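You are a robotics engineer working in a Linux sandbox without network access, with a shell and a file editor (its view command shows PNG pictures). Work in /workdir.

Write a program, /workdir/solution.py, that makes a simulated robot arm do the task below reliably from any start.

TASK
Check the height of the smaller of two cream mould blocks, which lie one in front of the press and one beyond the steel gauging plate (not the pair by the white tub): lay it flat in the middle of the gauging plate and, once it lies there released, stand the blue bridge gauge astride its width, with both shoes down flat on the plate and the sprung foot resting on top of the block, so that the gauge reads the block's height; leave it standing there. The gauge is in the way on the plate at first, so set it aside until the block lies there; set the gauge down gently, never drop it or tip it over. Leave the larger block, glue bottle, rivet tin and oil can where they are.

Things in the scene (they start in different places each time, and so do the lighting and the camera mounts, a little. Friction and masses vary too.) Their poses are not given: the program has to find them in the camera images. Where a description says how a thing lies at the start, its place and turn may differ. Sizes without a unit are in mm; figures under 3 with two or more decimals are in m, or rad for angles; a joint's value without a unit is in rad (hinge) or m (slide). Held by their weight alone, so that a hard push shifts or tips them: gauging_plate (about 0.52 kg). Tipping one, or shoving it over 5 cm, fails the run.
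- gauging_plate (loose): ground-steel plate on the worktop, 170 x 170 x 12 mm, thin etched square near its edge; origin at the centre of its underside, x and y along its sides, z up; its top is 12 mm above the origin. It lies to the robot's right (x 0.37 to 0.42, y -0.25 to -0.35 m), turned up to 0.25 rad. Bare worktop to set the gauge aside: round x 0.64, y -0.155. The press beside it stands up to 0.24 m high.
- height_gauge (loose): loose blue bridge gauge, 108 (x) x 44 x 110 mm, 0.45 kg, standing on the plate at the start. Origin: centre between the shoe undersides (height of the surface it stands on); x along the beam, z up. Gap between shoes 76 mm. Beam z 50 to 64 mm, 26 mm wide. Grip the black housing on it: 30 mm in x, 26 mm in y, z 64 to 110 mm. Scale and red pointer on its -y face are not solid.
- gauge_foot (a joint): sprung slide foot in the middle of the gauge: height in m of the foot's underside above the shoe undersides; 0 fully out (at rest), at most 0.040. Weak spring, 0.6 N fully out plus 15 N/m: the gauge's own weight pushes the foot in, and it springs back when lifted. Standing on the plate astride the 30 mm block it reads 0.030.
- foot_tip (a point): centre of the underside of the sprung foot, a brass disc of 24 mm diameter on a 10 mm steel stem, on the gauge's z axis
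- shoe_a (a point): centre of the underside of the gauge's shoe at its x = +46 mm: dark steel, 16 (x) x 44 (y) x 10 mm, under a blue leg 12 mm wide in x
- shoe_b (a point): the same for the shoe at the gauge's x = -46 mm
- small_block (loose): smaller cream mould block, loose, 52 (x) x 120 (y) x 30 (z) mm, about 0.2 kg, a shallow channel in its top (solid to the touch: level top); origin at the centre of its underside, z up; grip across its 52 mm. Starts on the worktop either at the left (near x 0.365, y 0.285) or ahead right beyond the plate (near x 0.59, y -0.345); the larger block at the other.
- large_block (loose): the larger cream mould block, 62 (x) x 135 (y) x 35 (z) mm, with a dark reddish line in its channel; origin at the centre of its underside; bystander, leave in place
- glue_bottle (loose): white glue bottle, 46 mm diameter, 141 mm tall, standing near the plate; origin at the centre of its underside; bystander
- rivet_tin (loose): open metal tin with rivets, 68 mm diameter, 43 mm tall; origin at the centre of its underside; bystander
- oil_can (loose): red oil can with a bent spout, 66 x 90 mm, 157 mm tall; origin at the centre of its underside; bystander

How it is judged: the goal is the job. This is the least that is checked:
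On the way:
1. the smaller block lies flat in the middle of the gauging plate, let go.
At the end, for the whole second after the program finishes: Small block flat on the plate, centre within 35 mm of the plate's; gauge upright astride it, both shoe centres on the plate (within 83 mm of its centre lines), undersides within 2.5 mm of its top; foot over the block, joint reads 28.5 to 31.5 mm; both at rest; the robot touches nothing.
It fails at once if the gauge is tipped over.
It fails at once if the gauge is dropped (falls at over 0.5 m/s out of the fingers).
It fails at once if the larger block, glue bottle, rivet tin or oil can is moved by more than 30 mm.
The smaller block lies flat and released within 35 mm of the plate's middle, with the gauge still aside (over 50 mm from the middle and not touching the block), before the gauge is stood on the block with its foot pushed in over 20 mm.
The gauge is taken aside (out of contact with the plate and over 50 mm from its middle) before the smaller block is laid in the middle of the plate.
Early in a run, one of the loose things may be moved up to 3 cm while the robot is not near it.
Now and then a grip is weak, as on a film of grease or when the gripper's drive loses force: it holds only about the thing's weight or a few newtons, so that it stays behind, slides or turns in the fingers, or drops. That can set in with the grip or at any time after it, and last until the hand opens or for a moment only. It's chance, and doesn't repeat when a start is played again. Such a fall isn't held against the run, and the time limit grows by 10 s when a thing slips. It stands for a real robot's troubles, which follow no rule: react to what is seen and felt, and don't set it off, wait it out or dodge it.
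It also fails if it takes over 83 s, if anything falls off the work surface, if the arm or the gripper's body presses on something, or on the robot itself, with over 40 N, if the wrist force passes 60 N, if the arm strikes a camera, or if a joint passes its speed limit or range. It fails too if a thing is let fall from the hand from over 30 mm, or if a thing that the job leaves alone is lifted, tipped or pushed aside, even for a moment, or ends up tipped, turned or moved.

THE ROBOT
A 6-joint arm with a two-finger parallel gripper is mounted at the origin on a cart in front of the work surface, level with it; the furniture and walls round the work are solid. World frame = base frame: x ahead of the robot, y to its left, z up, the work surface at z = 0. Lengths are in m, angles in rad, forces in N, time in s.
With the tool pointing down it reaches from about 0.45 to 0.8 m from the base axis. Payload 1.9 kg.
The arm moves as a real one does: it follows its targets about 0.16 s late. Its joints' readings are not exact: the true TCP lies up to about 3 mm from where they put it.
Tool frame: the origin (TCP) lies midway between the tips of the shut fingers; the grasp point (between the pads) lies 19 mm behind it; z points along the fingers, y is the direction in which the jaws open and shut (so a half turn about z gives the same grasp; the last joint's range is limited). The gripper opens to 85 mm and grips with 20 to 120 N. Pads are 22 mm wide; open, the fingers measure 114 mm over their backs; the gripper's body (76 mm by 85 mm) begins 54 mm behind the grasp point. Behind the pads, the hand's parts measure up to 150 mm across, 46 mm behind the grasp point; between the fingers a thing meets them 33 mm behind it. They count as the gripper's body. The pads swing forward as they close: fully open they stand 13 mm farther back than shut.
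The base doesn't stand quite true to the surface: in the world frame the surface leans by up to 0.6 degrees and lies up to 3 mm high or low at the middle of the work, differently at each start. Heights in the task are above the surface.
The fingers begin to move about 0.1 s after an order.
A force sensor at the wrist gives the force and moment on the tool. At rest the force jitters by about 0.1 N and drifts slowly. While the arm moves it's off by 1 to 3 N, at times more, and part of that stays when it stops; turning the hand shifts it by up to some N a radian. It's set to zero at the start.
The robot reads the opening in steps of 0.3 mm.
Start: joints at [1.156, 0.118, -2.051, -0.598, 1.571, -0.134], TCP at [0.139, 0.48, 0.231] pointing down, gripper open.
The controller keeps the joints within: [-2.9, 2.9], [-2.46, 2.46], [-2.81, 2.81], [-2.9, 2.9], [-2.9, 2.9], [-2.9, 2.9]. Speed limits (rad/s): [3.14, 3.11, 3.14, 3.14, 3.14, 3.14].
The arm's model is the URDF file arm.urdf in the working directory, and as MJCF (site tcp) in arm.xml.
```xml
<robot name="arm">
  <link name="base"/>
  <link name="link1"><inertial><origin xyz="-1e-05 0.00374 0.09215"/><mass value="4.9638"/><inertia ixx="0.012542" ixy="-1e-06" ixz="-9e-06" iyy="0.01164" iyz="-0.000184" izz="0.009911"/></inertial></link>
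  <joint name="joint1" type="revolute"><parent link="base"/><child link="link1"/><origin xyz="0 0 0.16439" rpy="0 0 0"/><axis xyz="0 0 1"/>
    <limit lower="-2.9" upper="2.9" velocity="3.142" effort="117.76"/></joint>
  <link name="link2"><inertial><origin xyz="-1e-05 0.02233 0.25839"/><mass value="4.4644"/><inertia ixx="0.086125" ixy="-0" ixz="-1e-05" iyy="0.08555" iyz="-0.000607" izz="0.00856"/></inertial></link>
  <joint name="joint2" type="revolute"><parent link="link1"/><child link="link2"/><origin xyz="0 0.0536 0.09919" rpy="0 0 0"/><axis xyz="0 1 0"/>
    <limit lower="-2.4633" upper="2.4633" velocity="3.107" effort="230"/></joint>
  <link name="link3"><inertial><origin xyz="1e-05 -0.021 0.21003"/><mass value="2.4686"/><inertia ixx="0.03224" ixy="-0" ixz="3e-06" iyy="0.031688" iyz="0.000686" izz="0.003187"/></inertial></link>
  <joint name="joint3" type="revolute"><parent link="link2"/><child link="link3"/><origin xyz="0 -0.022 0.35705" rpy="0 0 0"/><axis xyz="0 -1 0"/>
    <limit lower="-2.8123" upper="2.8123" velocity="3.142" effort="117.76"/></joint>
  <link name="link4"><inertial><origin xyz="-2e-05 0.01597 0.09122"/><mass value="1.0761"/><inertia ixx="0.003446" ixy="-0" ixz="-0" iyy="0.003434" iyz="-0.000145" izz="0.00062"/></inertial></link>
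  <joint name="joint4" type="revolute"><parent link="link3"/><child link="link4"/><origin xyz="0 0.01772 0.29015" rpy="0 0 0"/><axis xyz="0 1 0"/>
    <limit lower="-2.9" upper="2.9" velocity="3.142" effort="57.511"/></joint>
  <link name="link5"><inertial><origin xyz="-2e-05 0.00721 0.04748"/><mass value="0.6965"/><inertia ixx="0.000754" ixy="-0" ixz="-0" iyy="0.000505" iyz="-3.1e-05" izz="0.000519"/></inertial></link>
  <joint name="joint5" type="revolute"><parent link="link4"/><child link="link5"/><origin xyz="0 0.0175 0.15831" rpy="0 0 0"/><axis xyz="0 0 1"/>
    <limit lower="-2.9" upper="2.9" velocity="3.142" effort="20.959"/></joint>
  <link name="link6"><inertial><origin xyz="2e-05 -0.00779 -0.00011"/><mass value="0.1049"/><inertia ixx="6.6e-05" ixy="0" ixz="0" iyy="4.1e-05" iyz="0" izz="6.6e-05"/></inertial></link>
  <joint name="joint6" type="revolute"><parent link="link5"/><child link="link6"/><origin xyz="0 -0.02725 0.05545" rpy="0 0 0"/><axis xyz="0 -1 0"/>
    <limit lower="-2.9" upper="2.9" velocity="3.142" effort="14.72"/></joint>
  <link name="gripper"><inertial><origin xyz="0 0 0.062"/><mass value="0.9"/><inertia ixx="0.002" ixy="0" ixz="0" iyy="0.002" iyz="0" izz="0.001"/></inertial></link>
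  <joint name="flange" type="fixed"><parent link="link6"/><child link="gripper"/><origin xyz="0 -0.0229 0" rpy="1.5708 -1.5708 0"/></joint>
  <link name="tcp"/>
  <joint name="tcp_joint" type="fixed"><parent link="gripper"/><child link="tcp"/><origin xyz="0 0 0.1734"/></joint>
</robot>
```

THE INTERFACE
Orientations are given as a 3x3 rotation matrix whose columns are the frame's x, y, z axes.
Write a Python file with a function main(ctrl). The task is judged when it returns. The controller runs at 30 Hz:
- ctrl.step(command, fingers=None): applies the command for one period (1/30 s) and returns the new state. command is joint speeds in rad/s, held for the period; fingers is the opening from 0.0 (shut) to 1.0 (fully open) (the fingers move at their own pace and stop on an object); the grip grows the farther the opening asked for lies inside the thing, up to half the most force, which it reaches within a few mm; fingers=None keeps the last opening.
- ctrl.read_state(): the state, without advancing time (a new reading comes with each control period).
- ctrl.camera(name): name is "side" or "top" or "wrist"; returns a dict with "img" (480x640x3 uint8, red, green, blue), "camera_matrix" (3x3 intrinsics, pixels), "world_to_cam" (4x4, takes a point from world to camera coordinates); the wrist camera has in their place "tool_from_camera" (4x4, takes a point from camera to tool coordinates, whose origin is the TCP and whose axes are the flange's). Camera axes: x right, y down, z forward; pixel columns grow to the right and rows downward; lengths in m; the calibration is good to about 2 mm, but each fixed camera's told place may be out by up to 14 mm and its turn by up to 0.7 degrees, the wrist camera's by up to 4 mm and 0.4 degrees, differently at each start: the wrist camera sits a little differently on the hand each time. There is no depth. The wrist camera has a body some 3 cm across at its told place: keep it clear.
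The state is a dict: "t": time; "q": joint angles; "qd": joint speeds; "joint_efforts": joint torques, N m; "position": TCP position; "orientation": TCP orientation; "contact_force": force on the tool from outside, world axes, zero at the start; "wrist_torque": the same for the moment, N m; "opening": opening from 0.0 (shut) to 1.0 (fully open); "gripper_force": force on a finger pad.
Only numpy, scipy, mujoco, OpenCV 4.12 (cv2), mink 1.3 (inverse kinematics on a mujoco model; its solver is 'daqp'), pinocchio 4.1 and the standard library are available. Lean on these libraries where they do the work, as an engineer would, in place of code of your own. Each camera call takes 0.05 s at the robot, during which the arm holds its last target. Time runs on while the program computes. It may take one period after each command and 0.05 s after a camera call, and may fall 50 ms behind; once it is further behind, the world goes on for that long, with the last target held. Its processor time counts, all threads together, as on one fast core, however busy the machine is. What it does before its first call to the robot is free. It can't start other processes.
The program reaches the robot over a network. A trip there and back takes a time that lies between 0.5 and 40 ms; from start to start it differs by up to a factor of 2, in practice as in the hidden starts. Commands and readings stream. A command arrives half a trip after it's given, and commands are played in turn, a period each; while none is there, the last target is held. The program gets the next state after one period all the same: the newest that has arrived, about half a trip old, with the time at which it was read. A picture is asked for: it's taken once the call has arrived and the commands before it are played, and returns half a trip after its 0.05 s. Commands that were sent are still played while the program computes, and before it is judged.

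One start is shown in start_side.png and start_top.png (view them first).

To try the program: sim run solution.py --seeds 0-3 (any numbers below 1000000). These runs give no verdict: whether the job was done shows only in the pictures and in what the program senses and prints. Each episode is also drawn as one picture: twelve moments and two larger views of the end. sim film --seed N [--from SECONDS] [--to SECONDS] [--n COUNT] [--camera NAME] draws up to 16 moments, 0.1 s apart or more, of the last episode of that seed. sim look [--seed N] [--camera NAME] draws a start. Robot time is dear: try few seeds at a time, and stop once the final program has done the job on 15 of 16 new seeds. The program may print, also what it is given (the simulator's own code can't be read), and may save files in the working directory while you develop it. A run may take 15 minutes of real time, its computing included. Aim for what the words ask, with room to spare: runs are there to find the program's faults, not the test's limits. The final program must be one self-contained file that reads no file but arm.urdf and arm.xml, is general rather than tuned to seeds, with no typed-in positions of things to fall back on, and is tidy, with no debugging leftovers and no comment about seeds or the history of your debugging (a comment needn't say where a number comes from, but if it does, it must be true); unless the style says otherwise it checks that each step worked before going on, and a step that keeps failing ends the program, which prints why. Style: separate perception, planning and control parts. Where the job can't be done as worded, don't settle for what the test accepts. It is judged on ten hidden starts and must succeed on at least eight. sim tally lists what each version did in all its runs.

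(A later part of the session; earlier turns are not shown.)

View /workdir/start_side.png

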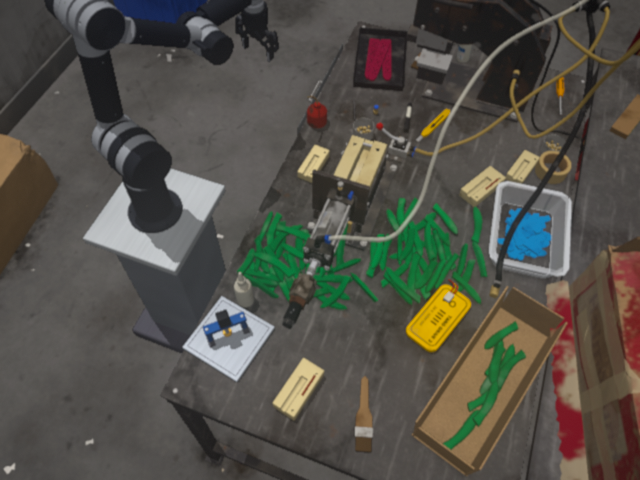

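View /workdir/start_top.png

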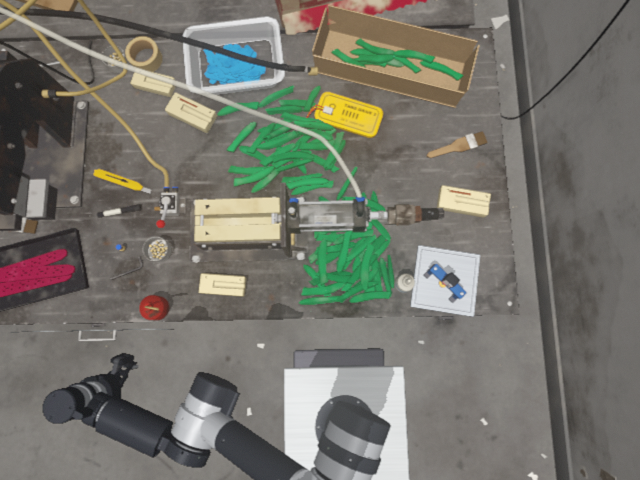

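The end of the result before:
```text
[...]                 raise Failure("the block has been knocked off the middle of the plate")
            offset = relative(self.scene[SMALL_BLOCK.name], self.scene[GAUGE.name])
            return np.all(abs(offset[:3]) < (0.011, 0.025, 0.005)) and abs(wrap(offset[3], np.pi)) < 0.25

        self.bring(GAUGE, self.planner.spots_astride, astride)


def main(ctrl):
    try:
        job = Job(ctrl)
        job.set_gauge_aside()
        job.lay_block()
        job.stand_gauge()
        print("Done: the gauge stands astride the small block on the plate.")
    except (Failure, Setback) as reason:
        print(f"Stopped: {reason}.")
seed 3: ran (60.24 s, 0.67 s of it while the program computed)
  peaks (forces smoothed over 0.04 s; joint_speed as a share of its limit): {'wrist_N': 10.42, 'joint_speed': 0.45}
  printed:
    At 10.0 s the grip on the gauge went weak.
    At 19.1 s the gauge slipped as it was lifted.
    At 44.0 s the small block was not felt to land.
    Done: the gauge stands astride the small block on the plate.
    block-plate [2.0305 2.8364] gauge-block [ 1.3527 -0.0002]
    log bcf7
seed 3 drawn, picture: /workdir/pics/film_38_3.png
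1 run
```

```bash
cd /workdir; sim run solution.py --seeds 1000-1007
```

```text
seed 1000: ran (46.86 s, 0.61 s of it while the program computed)
  peaks (forces smoothed over 0.04 s; joint_speed as a share of its limit): {'wrist_N': 10.61, 'joint_speed': 0.53}
  printed:
    Done: the gauge stands astride the small block on the plate.
seed 1001: ran (42.21 s, 0.46 s of it while the program computed)
  peaks (forces smoothed over 0.04 s; joint_speed as a share of its limit): {'wrist_N': 9.54, 'joint_speed': 0.47}
  printed:
    Done: the gauge stands astride the small block on the plate.
seed 1002: ran (42.09 s, 0.59 s of it while the program computed)
  peaks (forces smoothed over 0.04 s; joint_speed as a share of its limit): {'wrist_N': 10.46, 'joint_speed': 0.45}
  printed:
    Done: the gauge stands astride the small block on the plate.
seed 1003: ran (41.03 s, 0.5 s of it while the program computed)
  peaks (forces smoothed over 0.04 s; joint_speed as a share of its limit): {'wrist_N': 7.7, 'joint_speed': 0.46}
  printed:
    Done: the gauge stands astride the small block on the plate.
seed 1004: ran (40.99 s, 0.46 s of it while the program computed)
  peaks (forces smoothed over 0.04 s; joint_speed as a share of its limit): {'wrist_N': 10.9, 'joint_speed': 0.42}
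  printed:
    Done: the gauge stands astride the small block on the plate.
seed 1005: ran (45.24 s, 0.59 s of it while the program computed)
  peaks (forces smoothed over 0.04 s; joint_speed as a share of its limit): {'wrist_N': 9.09, 'joint_speed': 0.39}
  printed:
    Done: the gauge stands astride the small block on the plate.
seed 1006: ran (41.54 s, 0.55 s of it while the program computed)
  peaks (forces smoothed over 0.04 s; joint_speed as a share of its limit): {'wrist_N': 10.17, 'joint_speed': 0.33}
  printed:
    Done: the gauge stands astride the small block on the plate.
seed 1007: ran (48.59 s, 0.52 s of it while the program computed)
  peaks (forces smoothed over 0.04 s; joint_speed as a share of its limit): {'wrist_N': 8.86, 'joint_speed': 0.48}
  printed:
    At 9.6 s the gauge slipped as it was lifted.
    Done: the gauge stands astride the small block on the plate.
seed 1000 drawn, picture: /workdir/pics/film_46_1000.png
seed 1001 drawn, picture: /workdir/pics/film_46_1001.png
seed 1002 drawn, picture: /workdir/pics/film_46_1002.png
seed 1003 drawn, picture: /workdir/pics/film_46_1003.png
seed 1004 drawn, picture: /workdir/pics/film_46_1004.png
seed 1005 drawn, picture: /workdir/pics/film_46_1005.png
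seed 1006 drawn, picture: /workdir/pics/film_46_1006.png
seed 1007 drawn, picture: /workdir/pics/film_46_1007.png
8 run
```

```bash
cd /workdir; sim run solution.py --seeds 1008-1015 | grep -v drawn; sim tally; python -c "
import cv2,glob,numpy as np
im=[cv2.putText(cv2.resize(cv2.imread(glob.glob(f'pics/film_*_{n}.png')[0])[675:,:600],(480,360)),str(n),(380,25),0,.8,(0,255,255),2) for n in range(1000,1016)]
cv2.imwrite('m.png',np.vstack([np.hstack(im[i:i+4]) for i in range(0,16,4)]))"
```

View /workdir/m.png

```text
seed 1008: ran (54.39 s, 0.62 s of it while the program computed)
  peaks (forces smoothed over 0.04 s; joint_speed as a share of its limit): {'wrist_N': 8.88, 'joint_speed': 0.51}
  printed:
    At 25.3 s the small block slipped as it was lifted.
    Done: the gauge stands astride the small block on the plate.
seed 1009: ran (42.72 s, 0.63 s of it while the program computed)
  peaks (forces smoothed over 0.04 s; joint_speed as a share of its limit): {'wrist_N': 9.38, 'joint_speed': 0.46}
  printed:
    Done: the gauge stands astride the small block on the plate.
seed 1010: ran (47.53 s, 0.59 s of it while the program computed)
  peaks (forces smoothed over 0.04 s; joint_speed as a share of its limit): {'wrist_N': 9.16, 'joint_speed': 0.48}
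  printed:
    Done: the gauge stands astride the small block on the plate.
seed 1011: ran (53.18 s, 0.62 s of it while the program computed)
  peaks (forces smoothed over 0.04 s; joint_speed as a share of its limit): {'wrist_N': 9.79, 'joint_speed': 0.54}
  printed:
    At 22.0 s the fingers got no firm grip on the small block.
    At 27.5 s the fingers got no firm grip on the small block.
    Done: the gauge stands astride the small block on the plate.
seed 1012: ran (45.95 s, 0.57 s of it while the program computed)
  peaks (forces smoothed over 0.04 s; joint_speed as a share of its limit): {'wrist_N': 12.11, 'joint_speed': 0.41}
  printed:
    Done: the gauge stands astride the small block on the plate.
seed 1013: ran (52.04 s, 0.55 s of it while the program computed)
  peaks (forces smoothed over 0.04 s; joint_speed as a share of its limit): {'wrist_N': 12.15, 'joint_speed': 0.51}
  printed:
    Done: the gauge stands astride the small block on the plate.
seed 1014: ran (44.07 s, 0.5 s of it while the program computed)
  peaks (forces smoothed over 0.04 s; joint_speed as a share of its limit): {'wrist_N': 10.06, 'joint_speed': 0.45}
  printed:
    Done: the gauge stands astride the small block on the plate.
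seed 1015: ran (43.68 s, 0.43 s of it while the program computed)
  peaks (forces smoothed over 0.04 s; joint_speed as a share of its limit): {'wrist_N': 12.47, 'joint_speed': 0.48}
  printed:
    Done: the gauge stands astride the small block on the plate.
8 run
version 1, probe0.py: 1 runs, on seeds 0; peak wrist force 0 N, highest fall 0 mm, largest shift of a thing to be left alone 0 mm
version 2, probe1.py: 2 runs, on seeds 4-5; peak wrist force 1 N, highest fall 0 mm, largest shift of a thing to be left alone 0 mm
version 3, dev.py: 1 runs, on seeds 0; peak wrist force 2 N, highest fall 0 mm, largest shift of a thing to be left alone 0 mm
version 4, dev.py: 1 runs, on seeds 0; peak wrist force 10 N, highest fall 0 mm, largest shift of a thing to be left alone 0 mm
version 5, dev.py: 6 runs, on seeds 1-6; peak wrist force 14 N, highest fall 0 mm, largest shift of a thing to be left alone 0 mm
version 6, dev.py: 8 runs, on seeds 7-14; peak wrist force 20 N, highest fall 41 mm, largest shift of a thing to be left alone 0 mm
version 7, dev.py: 6 runs, on seeds 7,11,107,118-119,156; peak wrist force 15 N, highest fall 0 mm, largest shift of a thing to be left alone 0 mm
version 8, dev.py: 8 runs, on seeds 20-25,119,149; peak wrist force 14 N, highest fall 0 mm, largest shift of a thing to be left alone 1 mm
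version 9, dev.py: 2 runs, on seeds 110,149; peak wrist force 15 N, highest fall 0 mm, largest shift of a thing to be left alone 0 mm
version 10, fault_test.py: 2 runs, on seeds 0,3; peak wrist force 57 N, highest fall 168 mm, largest shift of a thing to be left alone 0 mm
version 11, fault_test.py: 1 runs, on seeds 3; peak wrist force 10 N, highest fall 24 mm, largest shift of a thing to be left alone 0 mm
version 12, solution.py as it stands: 16 runs, on seeds 1000-1015; peak wrist force 12 N, highest fall 0 mm, largest shift of a thing to be left alone 0 mm
```

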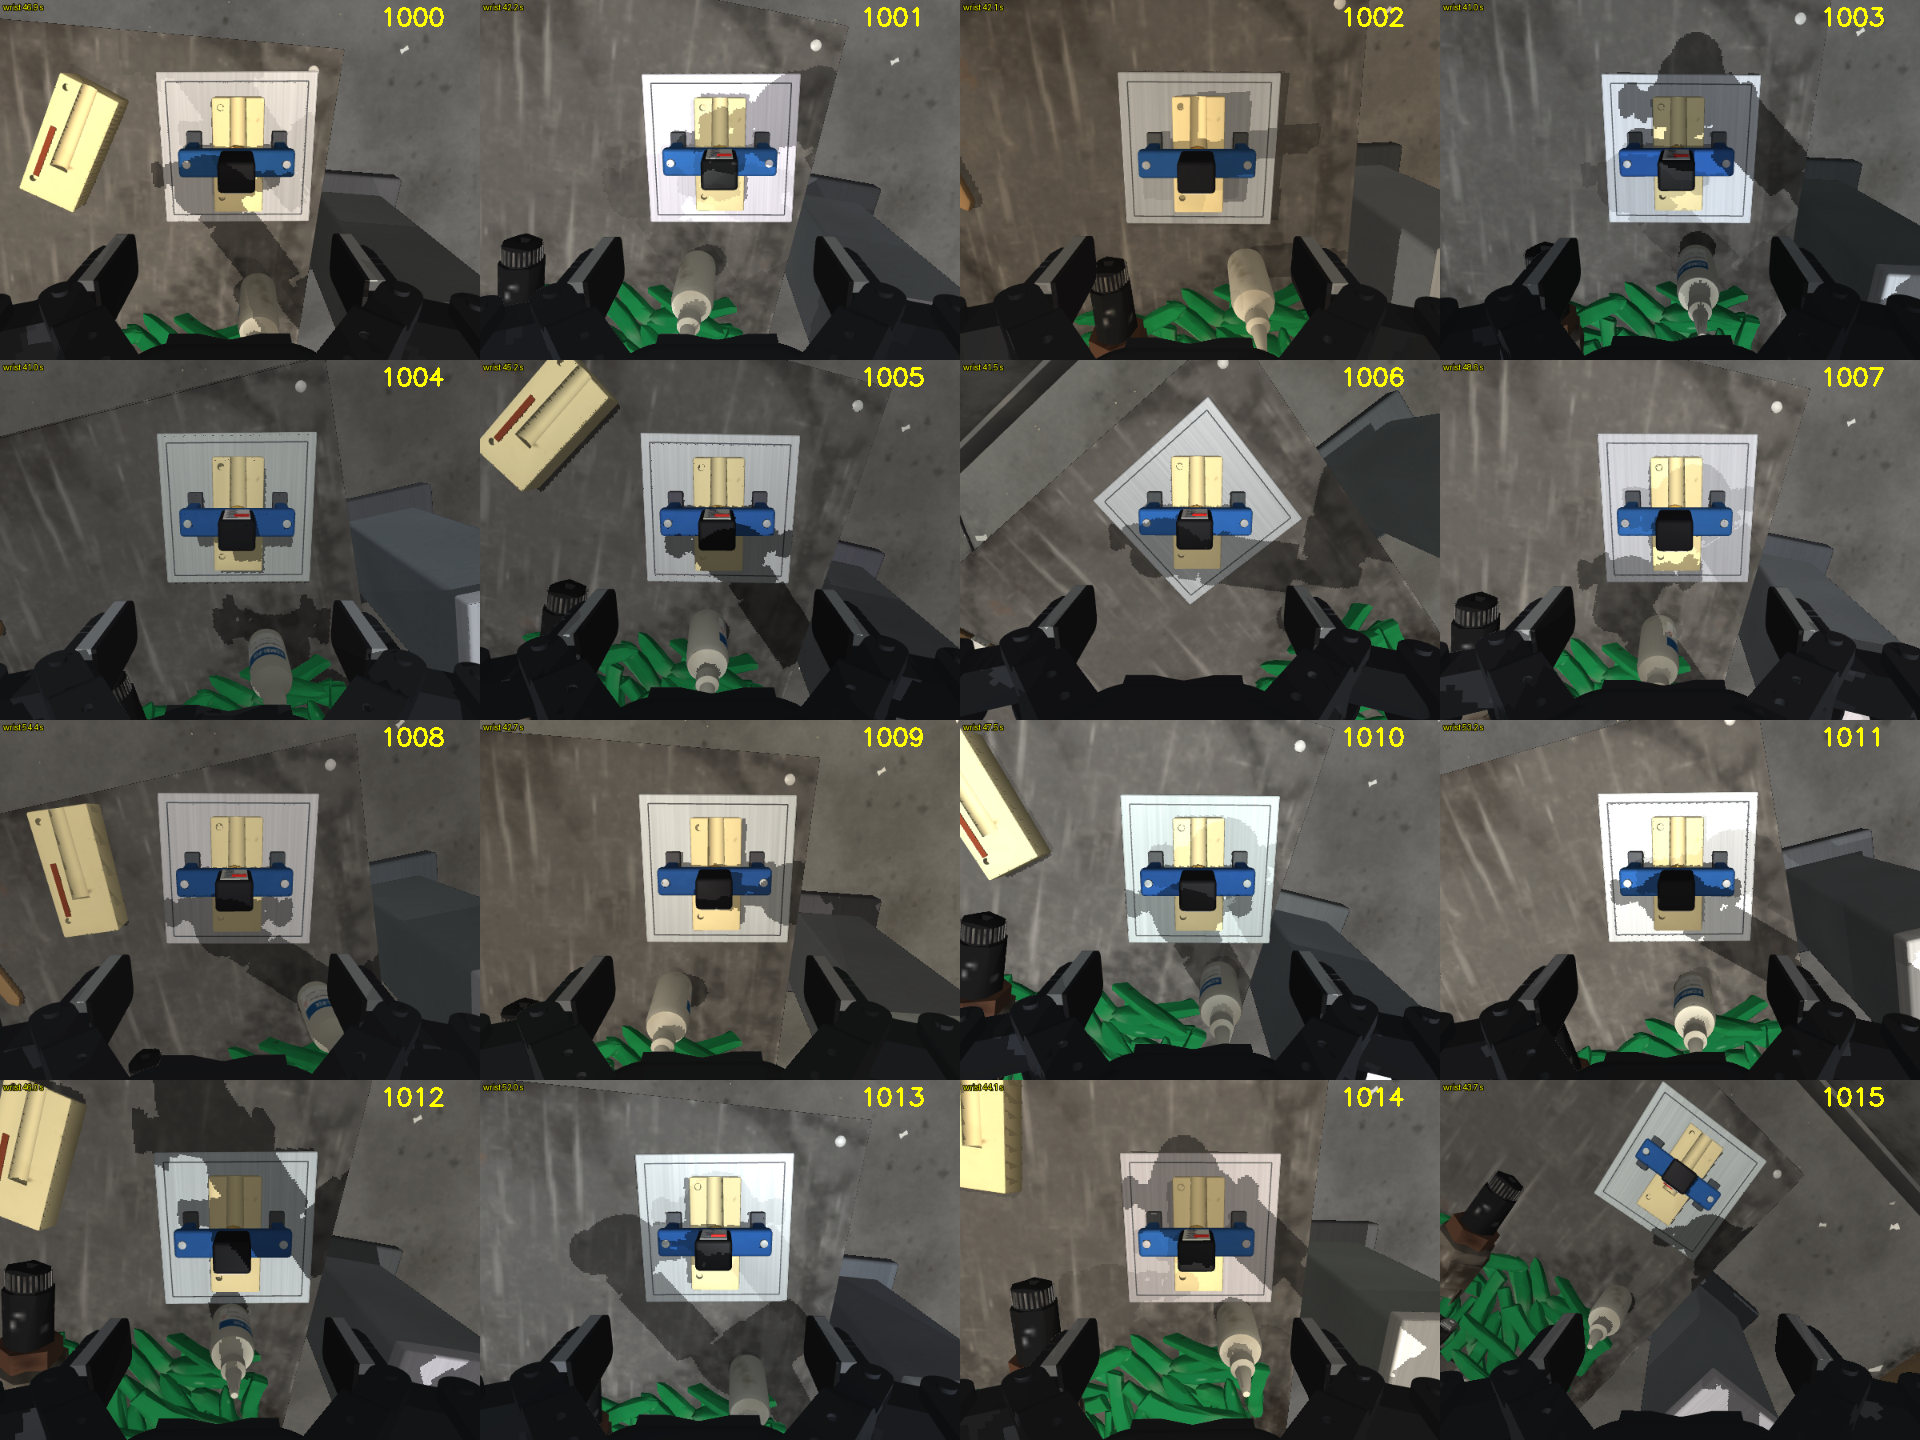

